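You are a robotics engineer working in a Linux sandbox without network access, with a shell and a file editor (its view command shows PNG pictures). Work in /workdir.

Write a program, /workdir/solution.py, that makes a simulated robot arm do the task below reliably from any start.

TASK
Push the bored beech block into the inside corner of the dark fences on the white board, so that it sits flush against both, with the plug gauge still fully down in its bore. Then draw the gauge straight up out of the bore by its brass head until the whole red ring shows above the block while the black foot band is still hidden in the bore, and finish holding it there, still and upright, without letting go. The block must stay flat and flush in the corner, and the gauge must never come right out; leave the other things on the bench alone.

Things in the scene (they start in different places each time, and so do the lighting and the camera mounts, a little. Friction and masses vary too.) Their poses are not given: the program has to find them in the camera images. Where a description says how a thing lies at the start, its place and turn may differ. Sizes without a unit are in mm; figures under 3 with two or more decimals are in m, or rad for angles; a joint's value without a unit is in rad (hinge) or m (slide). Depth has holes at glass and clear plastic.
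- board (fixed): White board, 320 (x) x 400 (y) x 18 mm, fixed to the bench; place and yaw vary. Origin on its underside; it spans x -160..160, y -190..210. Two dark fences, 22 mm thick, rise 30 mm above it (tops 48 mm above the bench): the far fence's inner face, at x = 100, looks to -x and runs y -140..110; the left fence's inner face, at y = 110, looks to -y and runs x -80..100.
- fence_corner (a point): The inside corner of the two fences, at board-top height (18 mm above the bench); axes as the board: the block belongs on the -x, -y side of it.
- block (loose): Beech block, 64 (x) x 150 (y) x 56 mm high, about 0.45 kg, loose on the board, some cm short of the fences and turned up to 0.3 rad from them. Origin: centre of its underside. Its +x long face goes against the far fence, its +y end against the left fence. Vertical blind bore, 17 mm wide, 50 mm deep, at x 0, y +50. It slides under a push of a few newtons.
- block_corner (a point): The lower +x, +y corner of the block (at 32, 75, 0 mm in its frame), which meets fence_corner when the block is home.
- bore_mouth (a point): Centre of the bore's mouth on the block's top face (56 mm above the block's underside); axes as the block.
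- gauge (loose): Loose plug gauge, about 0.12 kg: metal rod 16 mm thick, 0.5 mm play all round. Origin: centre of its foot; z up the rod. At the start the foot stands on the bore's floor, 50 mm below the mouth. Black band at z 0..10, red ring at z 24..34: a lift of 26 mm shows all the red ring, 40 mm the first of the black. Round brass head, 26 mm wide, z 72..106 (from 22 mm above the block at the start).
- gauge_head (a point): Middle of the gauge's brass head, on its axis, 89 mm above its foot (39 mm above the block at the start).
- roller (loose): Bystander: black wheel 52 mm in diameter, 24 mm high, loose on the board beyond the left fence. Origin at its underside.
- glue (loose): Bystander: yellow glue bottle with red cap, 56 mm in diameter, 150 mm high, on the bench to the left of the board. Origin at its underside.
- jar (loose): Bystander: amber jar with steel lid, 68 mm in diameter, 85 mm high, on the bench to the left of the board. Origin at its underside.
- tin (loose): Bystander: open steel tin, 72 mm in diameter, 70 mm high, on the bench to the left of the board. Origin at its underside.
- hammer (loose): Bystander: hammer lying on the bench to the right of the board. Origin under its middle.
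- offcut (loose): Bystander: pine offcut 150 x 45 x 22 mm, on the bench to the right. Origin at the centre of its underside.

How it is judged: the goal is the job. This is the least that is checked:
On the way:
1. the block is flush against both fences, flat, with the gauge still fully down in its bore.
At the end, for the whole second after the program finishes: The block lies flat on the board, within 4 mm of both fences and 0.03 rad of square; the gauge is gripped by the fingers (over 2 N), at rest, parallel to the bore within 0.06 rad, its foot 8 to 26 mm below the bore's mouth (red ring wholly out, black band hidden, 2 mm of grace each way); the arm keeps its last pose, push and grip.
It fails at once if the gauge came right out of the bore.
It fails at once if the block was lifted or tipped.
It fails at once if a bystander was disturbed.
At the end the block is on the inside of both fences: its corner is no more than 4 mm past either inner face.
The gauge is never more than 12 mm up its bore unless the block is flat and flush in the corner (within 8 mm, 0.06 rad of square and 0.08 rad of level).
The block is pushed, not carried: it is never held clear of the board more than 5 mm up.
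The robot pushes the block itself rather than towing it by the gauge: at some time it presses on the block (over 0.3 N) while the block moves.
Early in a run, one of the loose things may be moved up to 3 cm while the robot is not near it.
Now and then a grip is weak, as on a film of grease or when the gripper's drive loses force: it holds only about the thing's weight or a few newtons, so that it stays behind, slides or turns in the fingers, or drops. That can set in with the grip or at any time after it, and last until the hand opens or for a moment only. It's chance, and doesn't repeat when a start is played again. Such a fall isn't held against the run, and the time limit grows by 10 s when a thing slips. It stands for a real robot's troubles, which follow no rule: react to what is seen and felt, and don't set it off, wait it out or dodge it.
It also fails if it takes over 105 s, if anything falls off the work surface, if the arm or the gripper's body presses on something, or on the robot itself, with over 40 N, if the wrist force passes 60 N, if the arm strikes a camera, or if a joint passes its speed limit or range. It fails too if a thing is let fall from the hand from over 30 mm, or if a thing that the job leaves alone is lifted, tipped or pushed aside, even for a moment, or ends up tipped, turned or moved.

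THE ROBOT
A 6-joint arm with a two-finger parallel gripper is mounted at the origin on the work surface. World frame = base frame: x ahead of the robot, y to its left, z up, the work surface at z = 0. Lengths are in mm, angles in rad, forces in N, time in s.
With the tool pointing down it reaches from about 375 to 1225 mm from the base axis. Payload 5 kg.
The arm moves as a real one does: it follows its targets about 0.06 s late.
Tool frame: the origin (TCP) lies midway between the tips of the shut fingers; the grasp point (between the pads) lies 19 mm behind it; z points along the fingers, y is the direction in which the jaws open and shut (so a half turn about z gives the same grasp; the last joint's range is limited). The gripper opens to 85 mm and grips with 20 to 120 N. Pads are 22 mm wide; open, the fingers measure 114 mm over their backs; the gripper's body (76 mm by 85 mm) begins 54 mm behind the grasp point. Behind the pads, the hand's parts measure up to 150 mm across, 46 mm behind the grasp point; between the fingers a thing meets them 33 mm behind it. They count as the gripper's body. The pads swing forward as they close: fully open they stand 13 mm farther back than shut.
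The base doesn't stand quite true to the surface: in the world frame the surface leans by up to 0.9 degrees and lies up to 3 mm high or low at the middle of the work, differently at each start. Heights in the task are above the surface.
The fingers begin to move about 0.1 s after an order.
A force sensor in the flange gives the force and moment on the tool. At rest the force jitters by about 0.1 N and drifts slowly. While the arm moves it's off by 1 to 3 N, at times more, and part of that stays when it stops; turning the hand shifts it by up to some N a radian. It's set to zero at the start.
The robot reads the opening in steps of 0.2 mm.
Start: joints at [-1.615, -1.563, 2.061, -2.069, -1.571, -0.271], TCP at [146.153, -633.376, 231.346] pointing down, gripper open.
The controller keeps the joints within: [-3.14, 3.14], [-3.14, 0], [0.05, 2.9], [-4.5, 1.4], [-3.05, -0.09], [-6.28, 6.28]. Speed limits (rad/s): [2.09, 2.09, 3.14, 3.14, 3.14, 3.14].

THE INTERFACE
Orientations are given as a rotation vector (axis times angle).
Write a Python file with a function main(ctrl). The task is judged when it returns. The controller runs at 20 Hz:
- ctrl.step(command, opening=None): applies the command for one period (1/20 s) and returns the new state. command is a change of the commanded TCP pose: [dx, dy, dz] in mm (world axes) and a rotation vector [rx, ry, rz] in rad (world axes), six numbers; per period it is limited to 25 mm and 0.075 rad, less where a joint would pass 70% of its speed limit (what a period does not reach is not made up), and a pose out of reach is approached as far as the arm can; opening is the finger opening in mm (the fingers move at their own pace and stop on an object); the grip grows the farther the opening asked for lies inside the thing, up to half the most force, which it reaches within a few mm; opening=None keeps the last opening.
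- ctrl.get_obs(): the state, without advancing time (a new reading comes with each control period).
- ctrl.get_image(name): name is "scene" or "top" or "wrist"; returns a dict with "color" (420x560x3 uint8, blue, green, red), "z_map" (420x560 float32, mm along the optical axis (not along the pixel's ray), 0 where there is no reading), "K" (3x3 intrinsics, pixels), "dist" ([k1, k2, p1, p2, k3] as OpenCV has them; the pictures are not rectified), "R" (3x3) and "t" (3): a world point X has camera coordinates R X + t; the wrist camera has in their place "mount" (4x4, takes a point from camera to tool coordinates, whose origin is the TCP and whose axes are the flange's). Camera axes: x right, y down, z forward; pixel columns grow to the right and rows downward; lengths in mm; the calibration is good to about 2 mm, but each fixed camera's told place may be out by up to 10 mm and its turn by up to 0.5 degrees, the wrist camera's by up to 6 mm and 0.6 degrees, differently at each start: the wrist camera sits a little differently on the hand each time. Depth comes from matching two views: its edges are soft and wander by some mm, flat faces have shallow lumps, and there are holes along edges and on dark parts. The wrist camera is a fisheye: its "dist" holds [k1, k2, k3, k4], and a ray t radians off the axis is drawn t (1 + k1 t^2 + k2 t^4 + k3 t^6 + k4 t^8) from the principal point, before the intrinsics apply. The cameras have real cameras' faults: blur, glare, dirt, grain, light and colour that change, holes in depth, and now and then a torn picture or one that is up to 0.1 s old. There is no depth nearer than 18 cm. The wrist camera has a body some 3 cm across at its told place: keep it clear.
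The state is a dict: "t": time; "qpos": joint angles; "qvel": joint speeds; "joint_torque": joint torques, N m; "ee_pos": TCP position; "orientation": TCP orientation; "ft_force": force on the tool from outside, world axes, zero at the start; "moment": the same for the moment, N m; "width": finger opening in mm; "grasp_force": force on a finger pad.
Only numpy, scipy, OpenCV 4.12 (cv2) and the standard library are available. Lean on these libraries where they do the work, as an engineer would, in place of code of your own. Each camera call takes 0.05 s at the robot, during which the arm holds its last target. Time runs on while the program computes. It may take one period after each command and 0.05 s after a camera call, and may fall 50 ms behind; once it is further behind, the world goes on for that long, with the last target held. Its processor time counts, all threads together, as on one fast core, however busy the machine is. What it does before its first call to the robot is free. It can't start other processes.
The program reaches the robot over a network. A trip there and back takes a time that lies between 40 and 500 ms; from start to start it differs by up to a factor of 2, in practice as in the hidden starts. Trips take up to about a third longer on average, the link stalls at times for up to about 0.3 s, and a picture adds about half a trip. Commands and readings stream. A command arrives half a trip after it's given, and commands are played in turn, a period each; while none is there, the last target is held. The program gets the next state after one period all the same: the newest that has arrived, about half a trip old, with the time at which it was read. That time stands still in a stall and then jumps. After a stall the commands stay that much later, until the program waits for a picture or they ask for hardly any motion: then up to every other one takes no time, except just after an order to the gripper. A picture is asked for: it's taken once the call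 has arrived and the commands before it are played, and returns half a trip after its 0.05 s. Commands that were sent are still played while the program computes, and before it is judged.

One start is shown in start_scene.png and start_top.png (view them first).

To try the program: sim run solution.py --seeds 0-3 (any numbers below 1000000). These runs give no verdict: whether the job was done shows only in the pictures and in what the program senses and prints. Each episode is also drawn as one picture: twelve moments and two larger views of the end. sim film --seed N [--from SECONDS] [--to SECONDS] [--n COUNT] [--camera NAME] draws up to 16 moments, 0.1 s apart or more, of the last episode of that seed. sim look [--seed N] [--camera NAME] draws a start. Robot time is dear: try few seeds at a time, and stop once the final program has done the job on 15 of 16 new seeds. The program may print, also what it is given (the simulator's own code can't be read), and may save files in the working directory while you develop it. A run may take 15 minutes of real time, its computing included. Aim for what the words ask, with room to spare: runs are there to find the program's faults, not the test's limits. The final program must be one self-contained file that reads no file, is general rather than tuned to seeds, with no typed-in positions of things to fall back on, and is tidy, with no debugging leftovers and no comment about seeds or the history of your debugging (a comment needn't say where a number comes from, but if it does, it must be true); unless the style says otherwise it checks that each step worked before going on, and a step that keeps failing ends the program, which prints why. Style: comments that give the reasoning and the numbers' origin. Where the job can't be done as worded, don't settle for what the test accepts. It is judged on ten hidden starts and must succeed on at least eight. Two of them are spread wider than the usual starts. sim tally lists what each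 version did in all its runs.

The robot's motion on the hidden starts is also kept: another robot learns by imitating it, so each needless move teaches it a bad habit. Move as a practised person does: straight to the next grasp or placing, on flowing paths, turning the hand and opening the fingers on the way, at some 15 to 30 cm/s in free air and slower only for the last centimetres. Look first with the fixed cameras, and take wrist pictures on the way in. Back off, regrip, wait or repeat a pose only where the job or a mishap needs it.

View /workdir/start_scene.png

View /workdir/start_top.png

```bash
cd /workdir; ls -la; sim --help; sim run --help; sim film --help; sim look --help; nproc; python3 -c "import cv2,scipy,numpy;print(cv2.__version__,scipy.__version__,numpy.__version__)"
```

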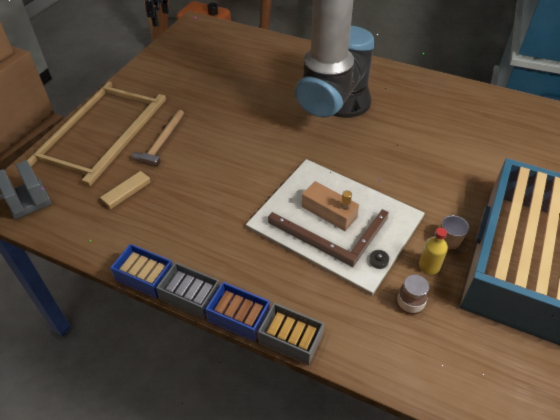

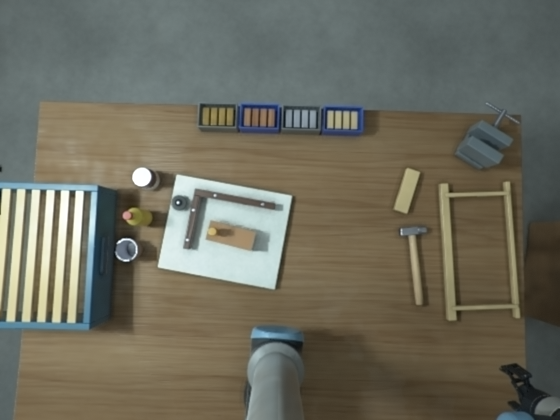

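```text
total 512
drwxr-xr-x  3 agent agent   4096 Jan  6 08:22 .
drwxr-xr-x 23 root  root    4096 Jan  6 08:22 ..
drwxr-xr-x  2 agent agent   4096 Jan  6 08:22 pics
-rw-r--r--  1 agent agent 285537 Jan  1  1970 start_scene.png
-rw-r--r--  1 agent agent 223866 Jan  1  1970 start_top.png
usage: sim [-h] {run,look,film,tally} ...

positional arguments:
  {run,look,film,tally}

options:
  -h, --help            show this help message and exit
usage: sim run [-h] [--seeds SEEDS] [--film] program

positional arguments:
  program

options:
  -h, --help     show this help message and exit
  --seeds SEEDS
  --film
usage: sim film [-h] [--seed SEED] [--from START] [--to STOP] [--n N]
                [--camera CAMERA]

options:
  -h, --help       show this help message and exit
  --seed SEED
  --from START
  --to STOP
  --n N
  --camera CAMERA
usage: sim look [-h] [--seed SEED] [--camera CAMERA]

options:
  -h, --help       show this help message and exit
  --seed SEED
  --camera CAMERA
4
4.12.0 1.16.1 2.3.5
```

```bash
cd /workdir; mkdir -p dev data; cat > dev/grab.py <<'E'
import pickle, numpy as np, time
def main(ctrl):
    o=ctrl.get_obs(); print(o)
    d={}
    for n in ("top","scene","wrist"):
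        d[n]=ctrl.get_image(n); print(n, ctrl.get_obs()['t'], {k:v for k,v in d[n].items() if k not in('color','z_map')})
    for i in range(4):
        print(ctrl.step([0]*6)['t'])
    d['obs']=o
    pickle.dump(d,open('/workdir/data/g_%d.pkl'%int(time.time()*1000),'wb'))
E
sim run dev/grab.py --seeds 0-1; ls data pics; for s in 1 2 3; do sim look --seed $s; done
```

```text
seed 0: ran (2.43 s)
  peaks (forces smoothed over 0.04 s; joint_speed as a share of its limit): {'wrist_N': 0.06, 'joint_speed': 0.0}
  printed:
    {'t': 0.0, 'qpos': array([-1.6150112 , -1.563306  ,  2.06122113, -2.06879588, -1.57079949,
           -0.27102892]), 'qvel': array([ 7.54985598e-04, -4.97441986e-04, -1.54111387e-03, -1.60154082e-04,
           -1.58057883e-03, -7.48824535e-05]), 'joint_torque': array([-2.33550109e-01, -4.16057401e+01, -4.16319131e+01, -4.13323996e+00,
            4.26711147e-03,  3.08835055e-03]), 'ee_pos': array([ 146.14692642, -633.36405731,  231.33627328]), 'orientation': array([ 2.45850409e+00, -1.95574054e+00,  7.38617083e-05]), 'ft_force': array([0., 0., 0.]), 'moment': array([-7.95415457e-05, -1.11917496e-03,  6.77000572e-04]), 'grasp_force': 0.0, 'width': 85.32000000000001}
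    top 0.2 {'K': array([[370.055,   0.   , 279.5  ],
           [  0.   , 370.055, 209.5  ],
           [  0.   ,   0.   ,   1.   ]]), 'dist': array([-0.05,  0.06,  0.  ,  0.  ,  0.  ]), 'R': array([[-0.0101985 , -0.99992699, -0.00648091],
           [-0.9976828 ,  0.01061119, -0.06720441],
           [ 0.06726827,  0.00578051, -0.99771818]]), 't': array([  -6.3363238 ,  606.11198957, 1196.22313803])}
    scene 0.5 {'K': array([[530.705     ,   0.        , 275.79      ],
           [  0.        , 530.08666667, 196.67833333],
           [  0.        ,   0.        ,   1.        ]]), 'dist': array([0., 0., 0., 0., 0.]), 'R': array([[-0.47470179,  0.8799608 ,  0.01808865],
           [ 0.65903326,  0.36899276, -0.65537738],
           [-0.58338098, -0.29918779, -0.75508496]]), 't': array([ 268.10161201, -324.61731916, 1899.85582586])}
    wrist 0.75 {'K': array([[187.17125,   0.     , 281.87125],
           [  0.     , 187.4775 , 204.95875],
           [  0.     ,   0.     ,   1.     ]]), 'dist': array([-0.01833, -0.00669,  0.00142, -0.0001 ]), 'mount': array([[ 7.66728289e-04, -9.44178355e-01, -3.29433827e-01,
             8.43286829e+01],
           [ 9.99999706e-01,  7.29101695e-04,  2.37759508e-04,
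            -1.90446851e+01],
           [ 1.57033805e-05, -3.29433912e-01,  9.44178636e-01,
            -1.41514542e+02],
           [ 0.00000000e+00,  0.00000000e+00,  0.00000000e+00,
             1.00000000e+00]])}
    0.8333
    0.8833
    0.9333
    0.9833
seed 1: ran (2.31 s)
  peaks (forces smoothed over 0.04 s; joint_speed as a share of its limit): {'wrist_N': 0.03, 'joint_speed': 0.0}
  printed:
    {'t': 0.0, 'qpos': array([-1.61499777, -1.56329367,  2.06120233, -2.06880911, -1.57079581,
           -0.27099316]), 'qvel': array([-0.00012752,  0.00031261, -0.00081657, -0.00042837,  0.0018887 ,
            0.00101894]), 'joint_torque': array([ 5.97980554e-01, -4.23360588e+01, -4.14130125e+01, -4.11230659e+00,
            3.70615861e-02,  6.97724577e-03]), 'ee_pos': array([ 146.1558348 , -633.37716175,  231.34182659]), 'orientation': array([ 2.45847147e+00, -1.95575940e+00,  9.67147409e-05]), 'ft_force': array([0., 0., 0.]), 'moment': array([0.01297187, 0.00864742, 0.00488794]), 'grasp_force': 0.0, 'width': 85.32000000000001}
    top 0.1833 {'K': array([[370.055,   0.   , 279.5  ],
           [  0.   , 370.055, 209.5  ],
           [  0.   ,   0.   ,   1.   ]]), 'dist': array([-0.05,  0.06,  0.  ,  0.  ,  0.  ]), 'R': array([[-0.02005957, -0.99979152, -0.00381259],
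           [-0.99765815,  0.02026588, -0.06532621],
           [ 0.06538986,  0.00249325, -0.99785668]]), 't': array([  18.86854311,  597.3286723 , 1213.88637151])}
    scene 0.4 {'K': array([[530.705     ,   0.        , 275.79      ],
           [  0.        , 530.08666667, 196.67833333],
           [  0.        ,   0.        ,   1.        ]]), 'dist': array([0., 0., 0., 0., 0.]), 'R': array([[-0.45229226,  0.89178046,  0.01262255],
           [ 0.65818269,  0.34330021, -0.67003023],
           [-0.60185319, -0.29474154, -0.74222649]]), 't': array([ 254.26465656, -343.11962565, 1873.11855079])}
    wrist 0.6333 {'K': array([[187.17125,   0.     , 281.87125],
           [  0.     , 187.4775 , 204.95875],
           [  0.     ,   0.     ,   1.     ]]), 'dist': array([-0.01833, -0.00669,  0.00142, -0.0001 ]), 'mount': array([[ 7.66728289e-04, -9.44178355e-01, -3.29433827e-01,
             8.43290265e+01],
           [ 9.99999706e-01,  7.29101695e-04,  2.37759508e-04,
            -1.90514020e+01],
           [ 1.57033805e-05, -3.29433912e-01,  9.44178636e-01,
            -1.41510332e+02],
           [ 0.00000000e+00,  0.00000000e+00,  0.00000000e+00,
             1.00000000e+00]])}
    0.6667
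    0.7583
    0.8083
    0.8667
seed 0 drawn, picture: /workdir/pics/film_2_0.png
seed 1 drawn, picture: /workdir/pics/film_2_1.png
2 run
data:
g_1799223833359.pkl
g_1799223833374.pkl

pics:
film_2_0.png
film_2_1.png
picture: /workdir/pics/look_1.png
picture: /workdir/pics/look_2.png
picture: /workdir/pics/look_3.png
```

View /workdir/pics/look_1.png

View /workdir/pics/film_2_0.png

```bash
cd /workdir; cat > dev/v.py <<'E'
import pickle,glob,cv2,numpy as np
rows=[]
for f in sorted(glob.glob('data/g_*.pkl')):
    d=pickle.load(open(f,'rb'))
    r=[]
    for n in('top','scene','wrist'):
        z=d[n]['z_map']; 
        zz=cv2.applyColorMap(np.uint8((z%200)/200*255),cv2.COLORMAP_JET); zz[z==0]=0
        r.append(np.vstack([d[n]['color'],zz]))
    rows.append(np.hstack(r))
for i,r in enumerate(rows): cv2.imwrite('pics/v%d.png'%i,r)
E
python3 dev/v.py; sim tally
```

View /workdir/pics/v0.png

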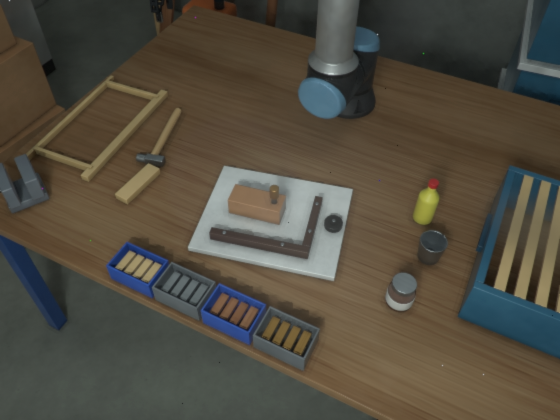

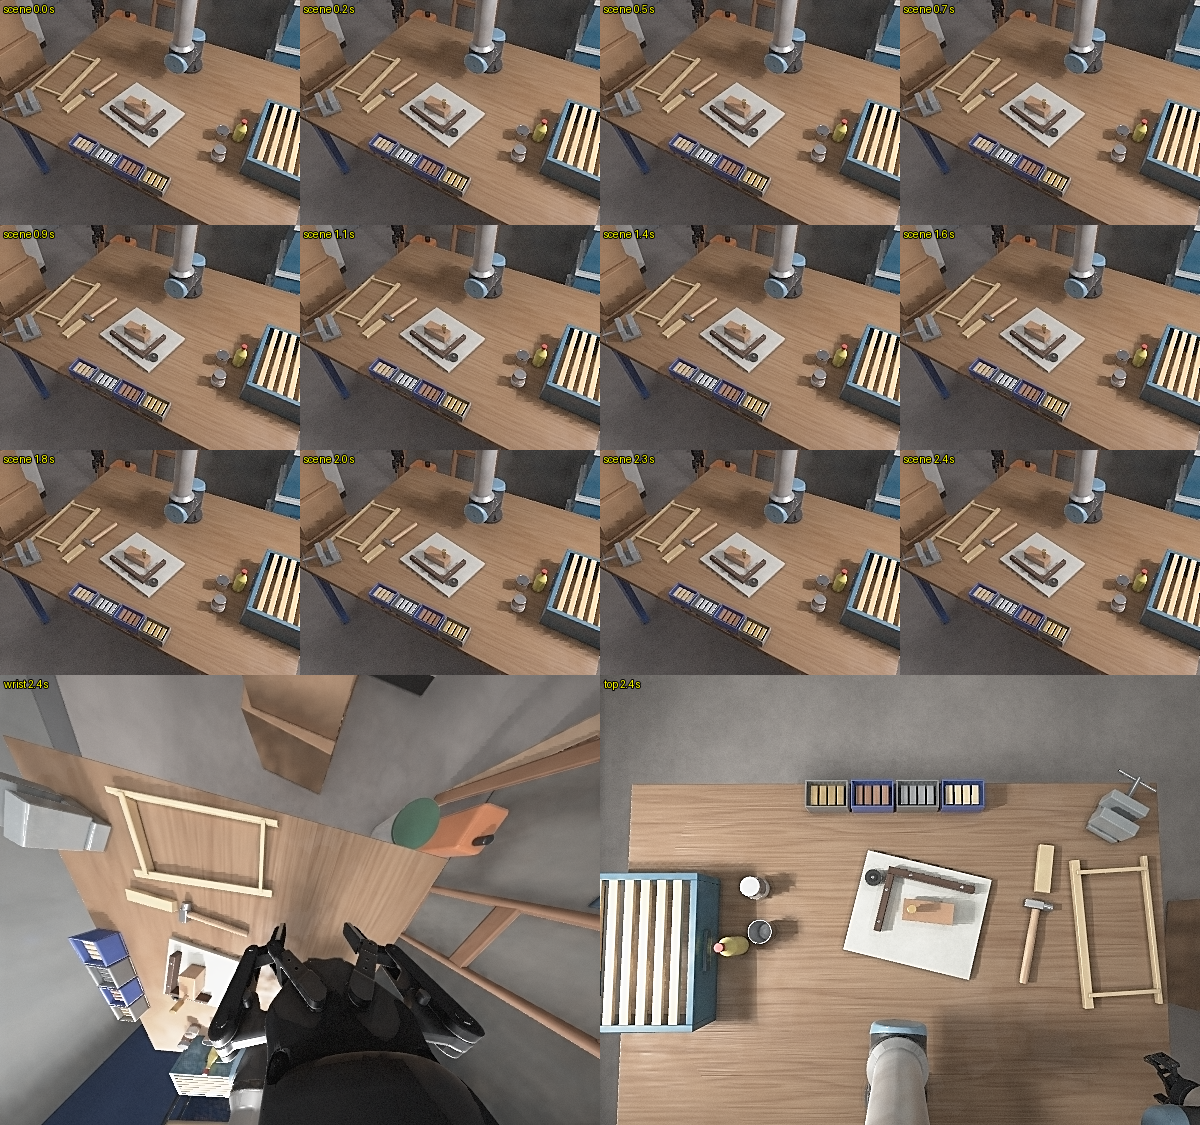

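```text
version 1, dev/grab.py: 2 runs, on seeds 0-1; peak wrist force 0 N, highest fall 0 mm, largest shift of a thing to be left alone 0 mm
The program as it stands hasn't run.
```

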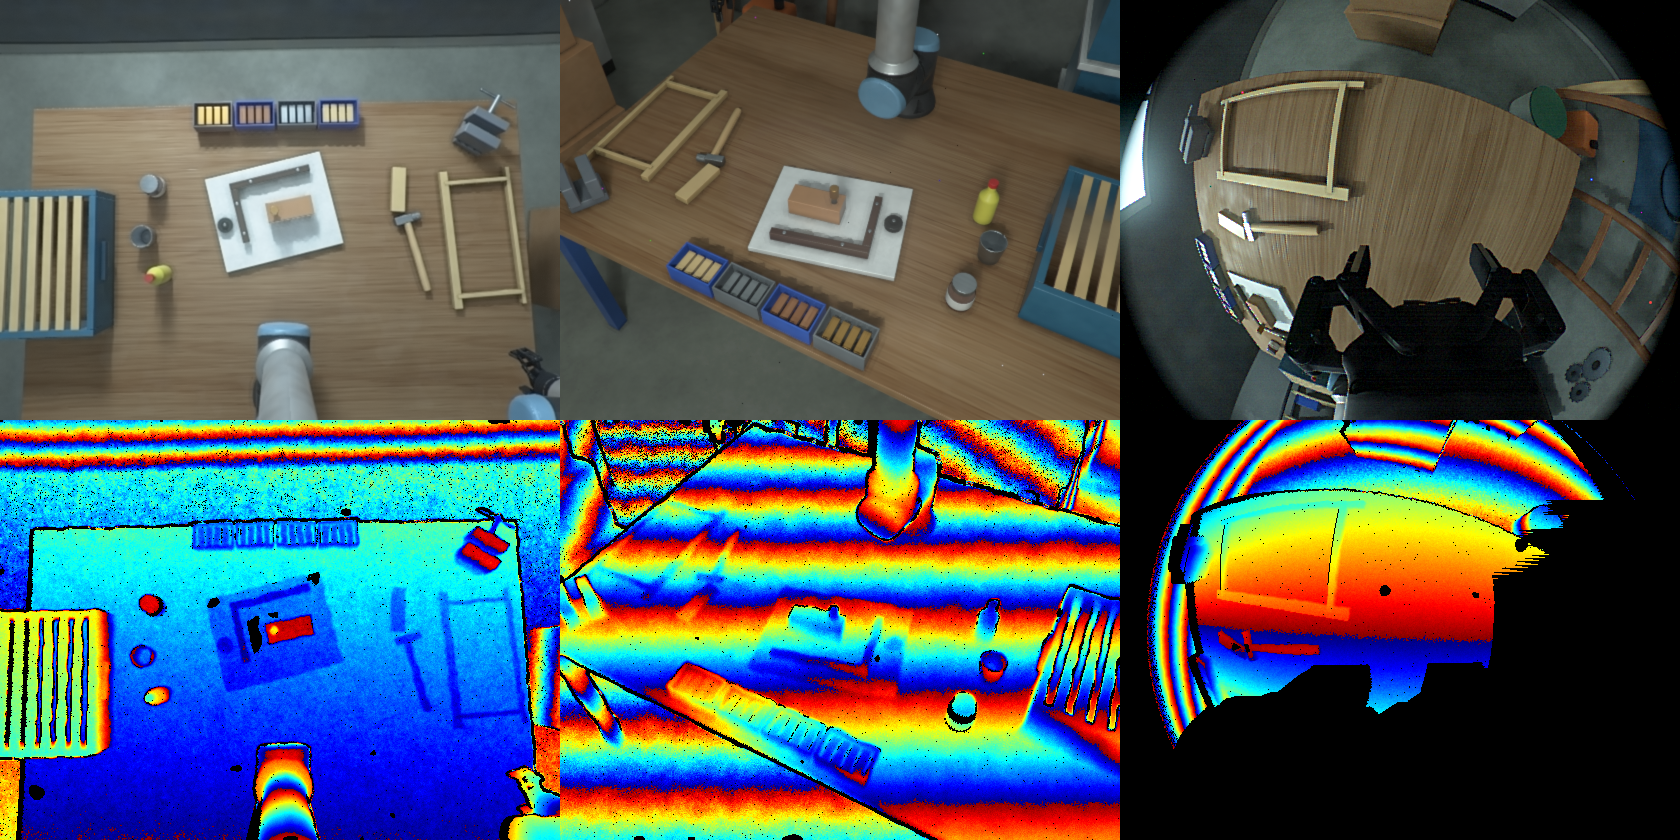

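```bash
cd /workdir; cat > dev/c.py <<'E'
import pickle,glob,cv2,numpy as np,time
def cloud(im):
    h,w=im['z_map'].shape
    u,v=np.meshgrid(np.arange(w),np.arange(h))
    n=cv2.undistortPoints(np.stack([u,v],-1).reshape(-1,1,2).astype(np.float32),im['K'],im['dist']).reshape(h,w,2)
    P=np.dstack([n,np.ones((h,w))])*im['z_map'][...,None]
    return (P-im['t'])@im['R']
def coarse(im):
    P=cloud(im); ok=im['z_map']>0
    m=ok&(abs(P[...,2])<40)&(P[...,0]>250)&(P[...,0]<900)&(abs(P[...,1])<600)
    Q=P[m][::7]; c=np.array([0,0,np.median(Q[:,2])]); A=np.c_[Q[:,:2],np.ones(len(Q))]
    for tol in(12,8,5,5):
        i=abs(A@c-Q[:,2])<tol; c=np.linalg.lstsq(A[i],Q[i,2],rcond=None)[0]
    H=P[...,2]-P[...,:2]@c[:2]-c[2]
    return P,H,ok,c
if __name__=='__main__':
  rows=[]
  for f in sorted(glob.glob('data/g_*.pkl')):
    d=pickle.load(open(f,'rb'));r=[]
    for n in('top','scene'):
        P,H,ok,c=coarse(d[n]); print(n,c,c@[600,0,1])
        hh=cv2.applyColorMap(np.uint8(np.clip((H+10)/110,0,1)*255),cv2.COLORMAP_JET); hh[~ok]=0
        r+= [cv2.resize(a[130:300,170:380],None,fx=2.2,fy=2.2,interpolation=cv2.INTER_CUBIC) for a in (d[n]['color'],hh)]
    rows.append(np.hstack(r))
  cv2.imwrite('pics/v.png',np.vstack(rows))
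E
python3 dev/c.py
```

View /workdir/pics/v.png

```text
top [-0.01434383  0.00676272  1.8483582 ] -6.757942278764027
scene [-1.03203804e-02  3.53490172e-03 -4.30940516e+00] -10.50163337402421
top [-2.27953264e-03  9.73089224e-03  8.69988949e+00] 7.332169900027646
scene [-7.41745854e-03  1.33384053e-02  1.92221213e+01] 14.77164622288716
```

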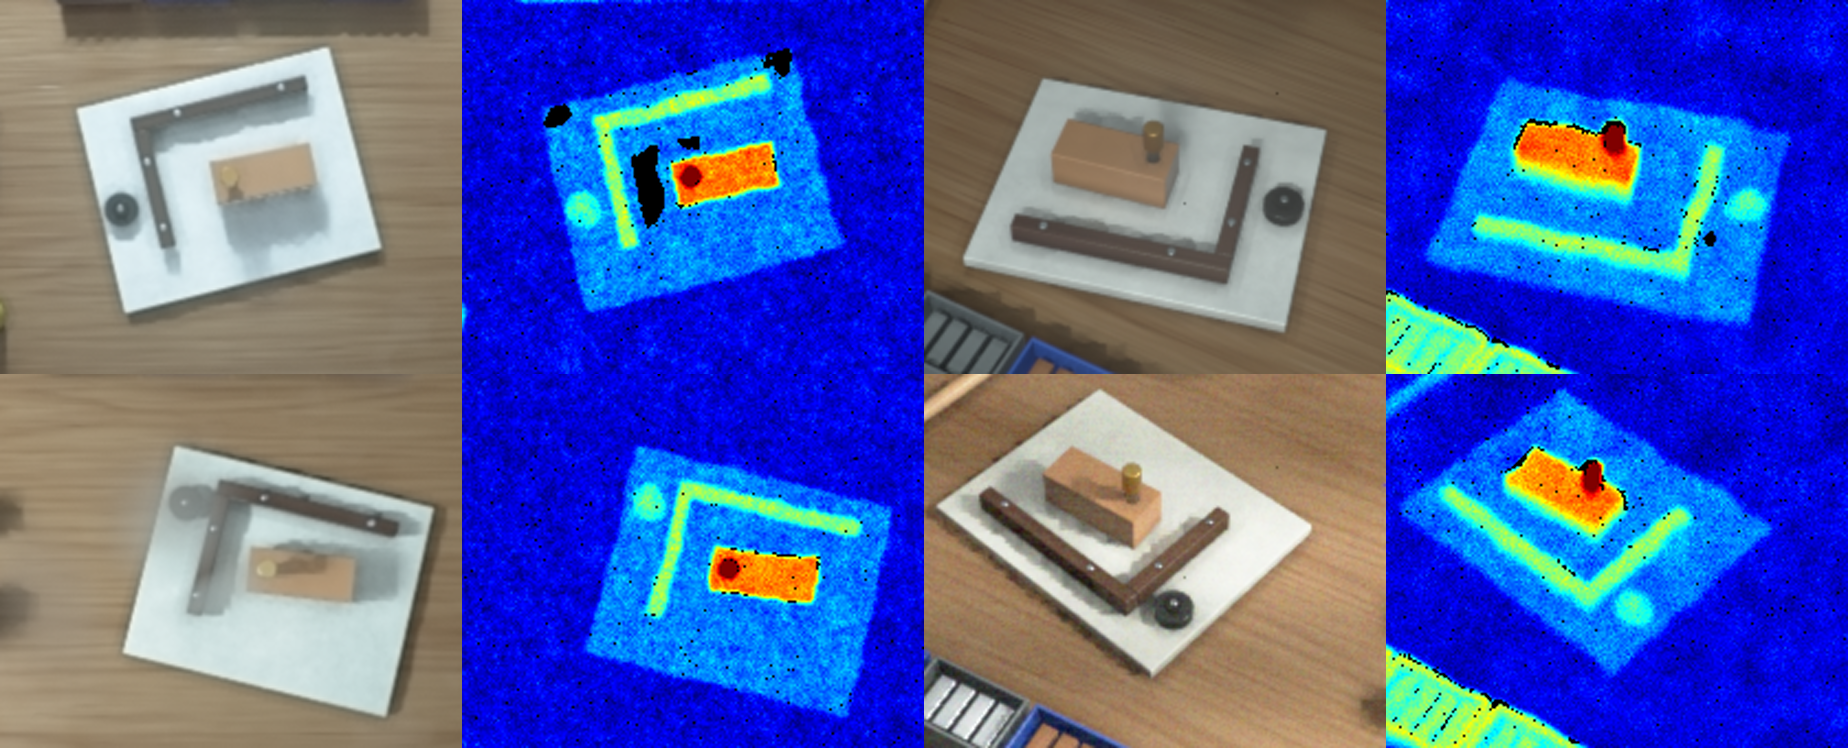

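```bash
cd /workdir; cat > dev/base.py <<'E'
import cv2, numpy as np
from scipy.spatial.transform import Rotation as Rot
cv2.setNumThreads(1)
DT=0.05
def pose(R=np.eye(3),p=(0,0,0)):
    T=np.eye(4);T[:3,:3]=R;T[:3,3]=p;return T
def planar(x,y,yaw,z=0.):
    c,s=np.cos(yaw),np.sin(yaw)
    return pose([[c,-s,0],[s,c,0],[0,0,1]],(x,y,z))
def apply(T,P): return np.asarray(P,float)@T[:3,:3].T+T[:3,3]
def cloud(im):
    v,u=np.nonzero(im['z_map']>0)
    n=cv2.undistortPoints(np.c_[u,v].astype(np.float32)[:,None],im['K'],im['dist'])[:,0]
    P=np.c_[n,np.ones(len(n))]*im['z_map'][v,u,None]
    return (P-im['t'])@im['R']
def above_bench(P):
    P=P[(P[:,0]>150)&(P[:,0]<1100)&(abs(P[:,1])<700)&(abs(P[:,2]-40)<100)]
    Q=P[::7];Q=Q[abs(Q[:,2])<40]; c=np.array([0,0,np.median(Q[:,2])]); A=np.c_[Q[:,:2],np.ones(len(Q))]
    for tol in(12,8,5,5):
        i=abs(A@c-Q[:,2])<tol; c=np.linalg.lstsq(A[i],Q[i,2],rcond=None)[0]
    return np.c_[P[:,:2],P[:,2]-P[:,:2]@c[:2]-c[2]]
def match(P,layers,centre,reach,yaws,cell):
    """layers: (zlo,zhi,[(x0,x1,y0,y1,weight)...])"""
    rad=max(np.hypot(max(abs(r[0]),abs(r[1])),max(abs(r[2]),abs(r[3]))) for l in layers for r in l[2])
    k=int(rad/cell)+1; n=k+(np.asarray(reach)/cell).astype(int)+1
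    ij=np.rint((P[:,:2]-centre)/cell).astype(int)+n
    ok=((ij>=0)&(ij<=2*n)).all(1); idx=ij[ok,0]*(2*n[1]+1)+ij[ok,1]; z=P[ok,2]; N=np.prod(2*n+1)
    cnt=np.maximum(np.bincount(idx,minlength=N),1)
    maps=np.dstack([(np.bincount(idx,np.where((z>lo)&(z<hi),1.,-1.),N)/cnt).reshape(2*n+1) for lo,hi,_ in layers]).astype(np.float32)
    gx,gy=np.mgrid[-k:k+1,-k:k+1]*cell
    best=(-9,)
    for yaw in yaws:
        c,s=np.cos(yaw),np.sin(yaw); x=c*gx+s*gy; y=c*gy-s*gx
        T=np.zeros(gx.shape+(len(layers),),np.float32)
        for i,(_,_,rects) in enumerate(layers):
            for x0,x1,y0,y1,w in rects:
                T[...,i]+=w*np.clip(np.minimum(np.minimum(x-x0,x1-x),np.minimum(y-y0,y1-y))/cell+.5,0,1)
        S=cv2.matchTemplate(maps,T/abs(T).sum(),cv2.TM_CCORR)
        _,sc,_,(j,i)=cv2.minMaxLoc(S)
        if sc>best[0]: best=(sc,centre[0]+(i+k-n[0])*cell,centre[1]+(j+k-n[1])*cell,yaw)
    return best
BOARD_L=[(9,200,[(-160,160,-190,210,2),(-185,185,-215,235,-1)]),
         (33,60,[(100,122,-140,132,8),(-80,100,110,132,8),(85,137,-140,147,-2),(-80,85,95,147,-2)])]
BLOCK_L=[(60,140,[(-32,32,-75,75,2),(-47,47,-90,90,-1)])]
def find_board(P):
    b=match(P,BOARD_L,(620,0),(250,400),np.arange(-np.pi,np.pi,0.1),12)
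    return match(P,BOARD_L,b[1:3],(16,16),b[3]+np.arange(-.075,.08,.015),4)
def find_block(P,board):
    c=apply(planar(*board),(0,-30,0))[:2]
    b=match(P,BLOCK_L,c,(120,140),board[2]+np.arange(-.8,.81,0.1),6)
    return match(P,BLOCK_L,b[1:3],(8,8),b[3]+np.arange(-.08,.081,.02),3.5)
DOWN=np.diag([1.,-1,-1])
class Arm:
    def __init__(s,ctrl):
        s.c=ctrl; s.o=ctrl.get_obs(); s.p=np.array(s.o['ee_pos']); s.R=Rot.from_rotvec(s.o['orientation']); s.log=[]
    def go(s,p,R=None,opening=None):
        R=s.R if R is None else R
        s.o=s.c.step(np.r_[p-s.p,(R*s.R.inv()).as_rotvec()],opening); s.p=np.array(p);s.R=R
        s.log.append((s.p.copy(),s.R.as_rotvec(),s.o))
    def move(s,p,R=None,v=250,opening=None,via=None):
        R=s.R if R is None else Rot.from_matrix(R); p0,R0=s.p.copy(),s.R; rv=(R*R0.inv()).as_rotvec()
        T=max(1.5*np.linalg.norm(p-p0)/v,np.linalg.norm(rv)*1.5/1.0,.4); n=int(T/DT)+1
        via=(p0+p)/2 if via is None else via
        for i in range(1,n+1):
            u=i/n;u=u*u*(3-2*u)
            s.go((1-u)**2*p0+2*u*(1-u)*via+u*u*p,Rot.from_rotvec(rv*u)*R0,opening)
    def hold(s,n,opening=None):
        for _ in range(n): s.go(s.p,opening=opening)
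E
cat > dev/t1.py <<'E'
import sys;sys.path.insert(0,'dev')
from base import *
import pickle,glob,time
for f in sorted(glob.glob('data/g_*.pkl')):
    d=pickle.load(open(f,'rb'))
    for n in('top','scene'):
        t=time.process_time();P=above_bench(cloud(d[n]));t1=time.process_time(); b=find_board(P);t2=time.process_time(); k=find_block(P,b[1:]);t3=time.process_time()
        print(n,np.round(b,3),np.round(k,3),np.round((np.linalg.inv(planar(*b[1:]))@planar(*k[1:]))[:2,3]),t1-t,t2-t1,t3-t2)
E
python3 dev/t1.py
```

```text
top [8.81e-01 5.96e+02 2.00e+01 2.28e-01] [ 8.65000e-01  5.96793e+02 -2.37210e+01  1.88000e-01] [ -9. -43.] 0.20040713500000007 0.396816725 0.013060099999999908
scene [7.15e-01 6.04e+02 4.00e+00 2.13e-01] [ 5.47000e-01  6.04354e+02 -3.98190e+01  1.93000e-01] [ -9. -43.] 0.05605517299999985 0.3916304420000001 0.013318130000000039
top [ 9.20e-01  5.60e+02 -7.60e+01 -2.57e-01] [ 8.72000e-01  5.67886e+02 -9.90180e+01 -1.37000e-01] [ 13. -20.] 0.05241958000000002 0.3950473630000002 0.011167367999999733
scene [ 6.81e-01  5.40e+02 -7.60e+01 -2.57e-01] [ 5.13000e-01  5.50386e+02 -8.95180e+01 -1.57000e-01] [ 13. -10.] 0.04460938499999978 0.4018925280000003 0.011661308999999953
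```

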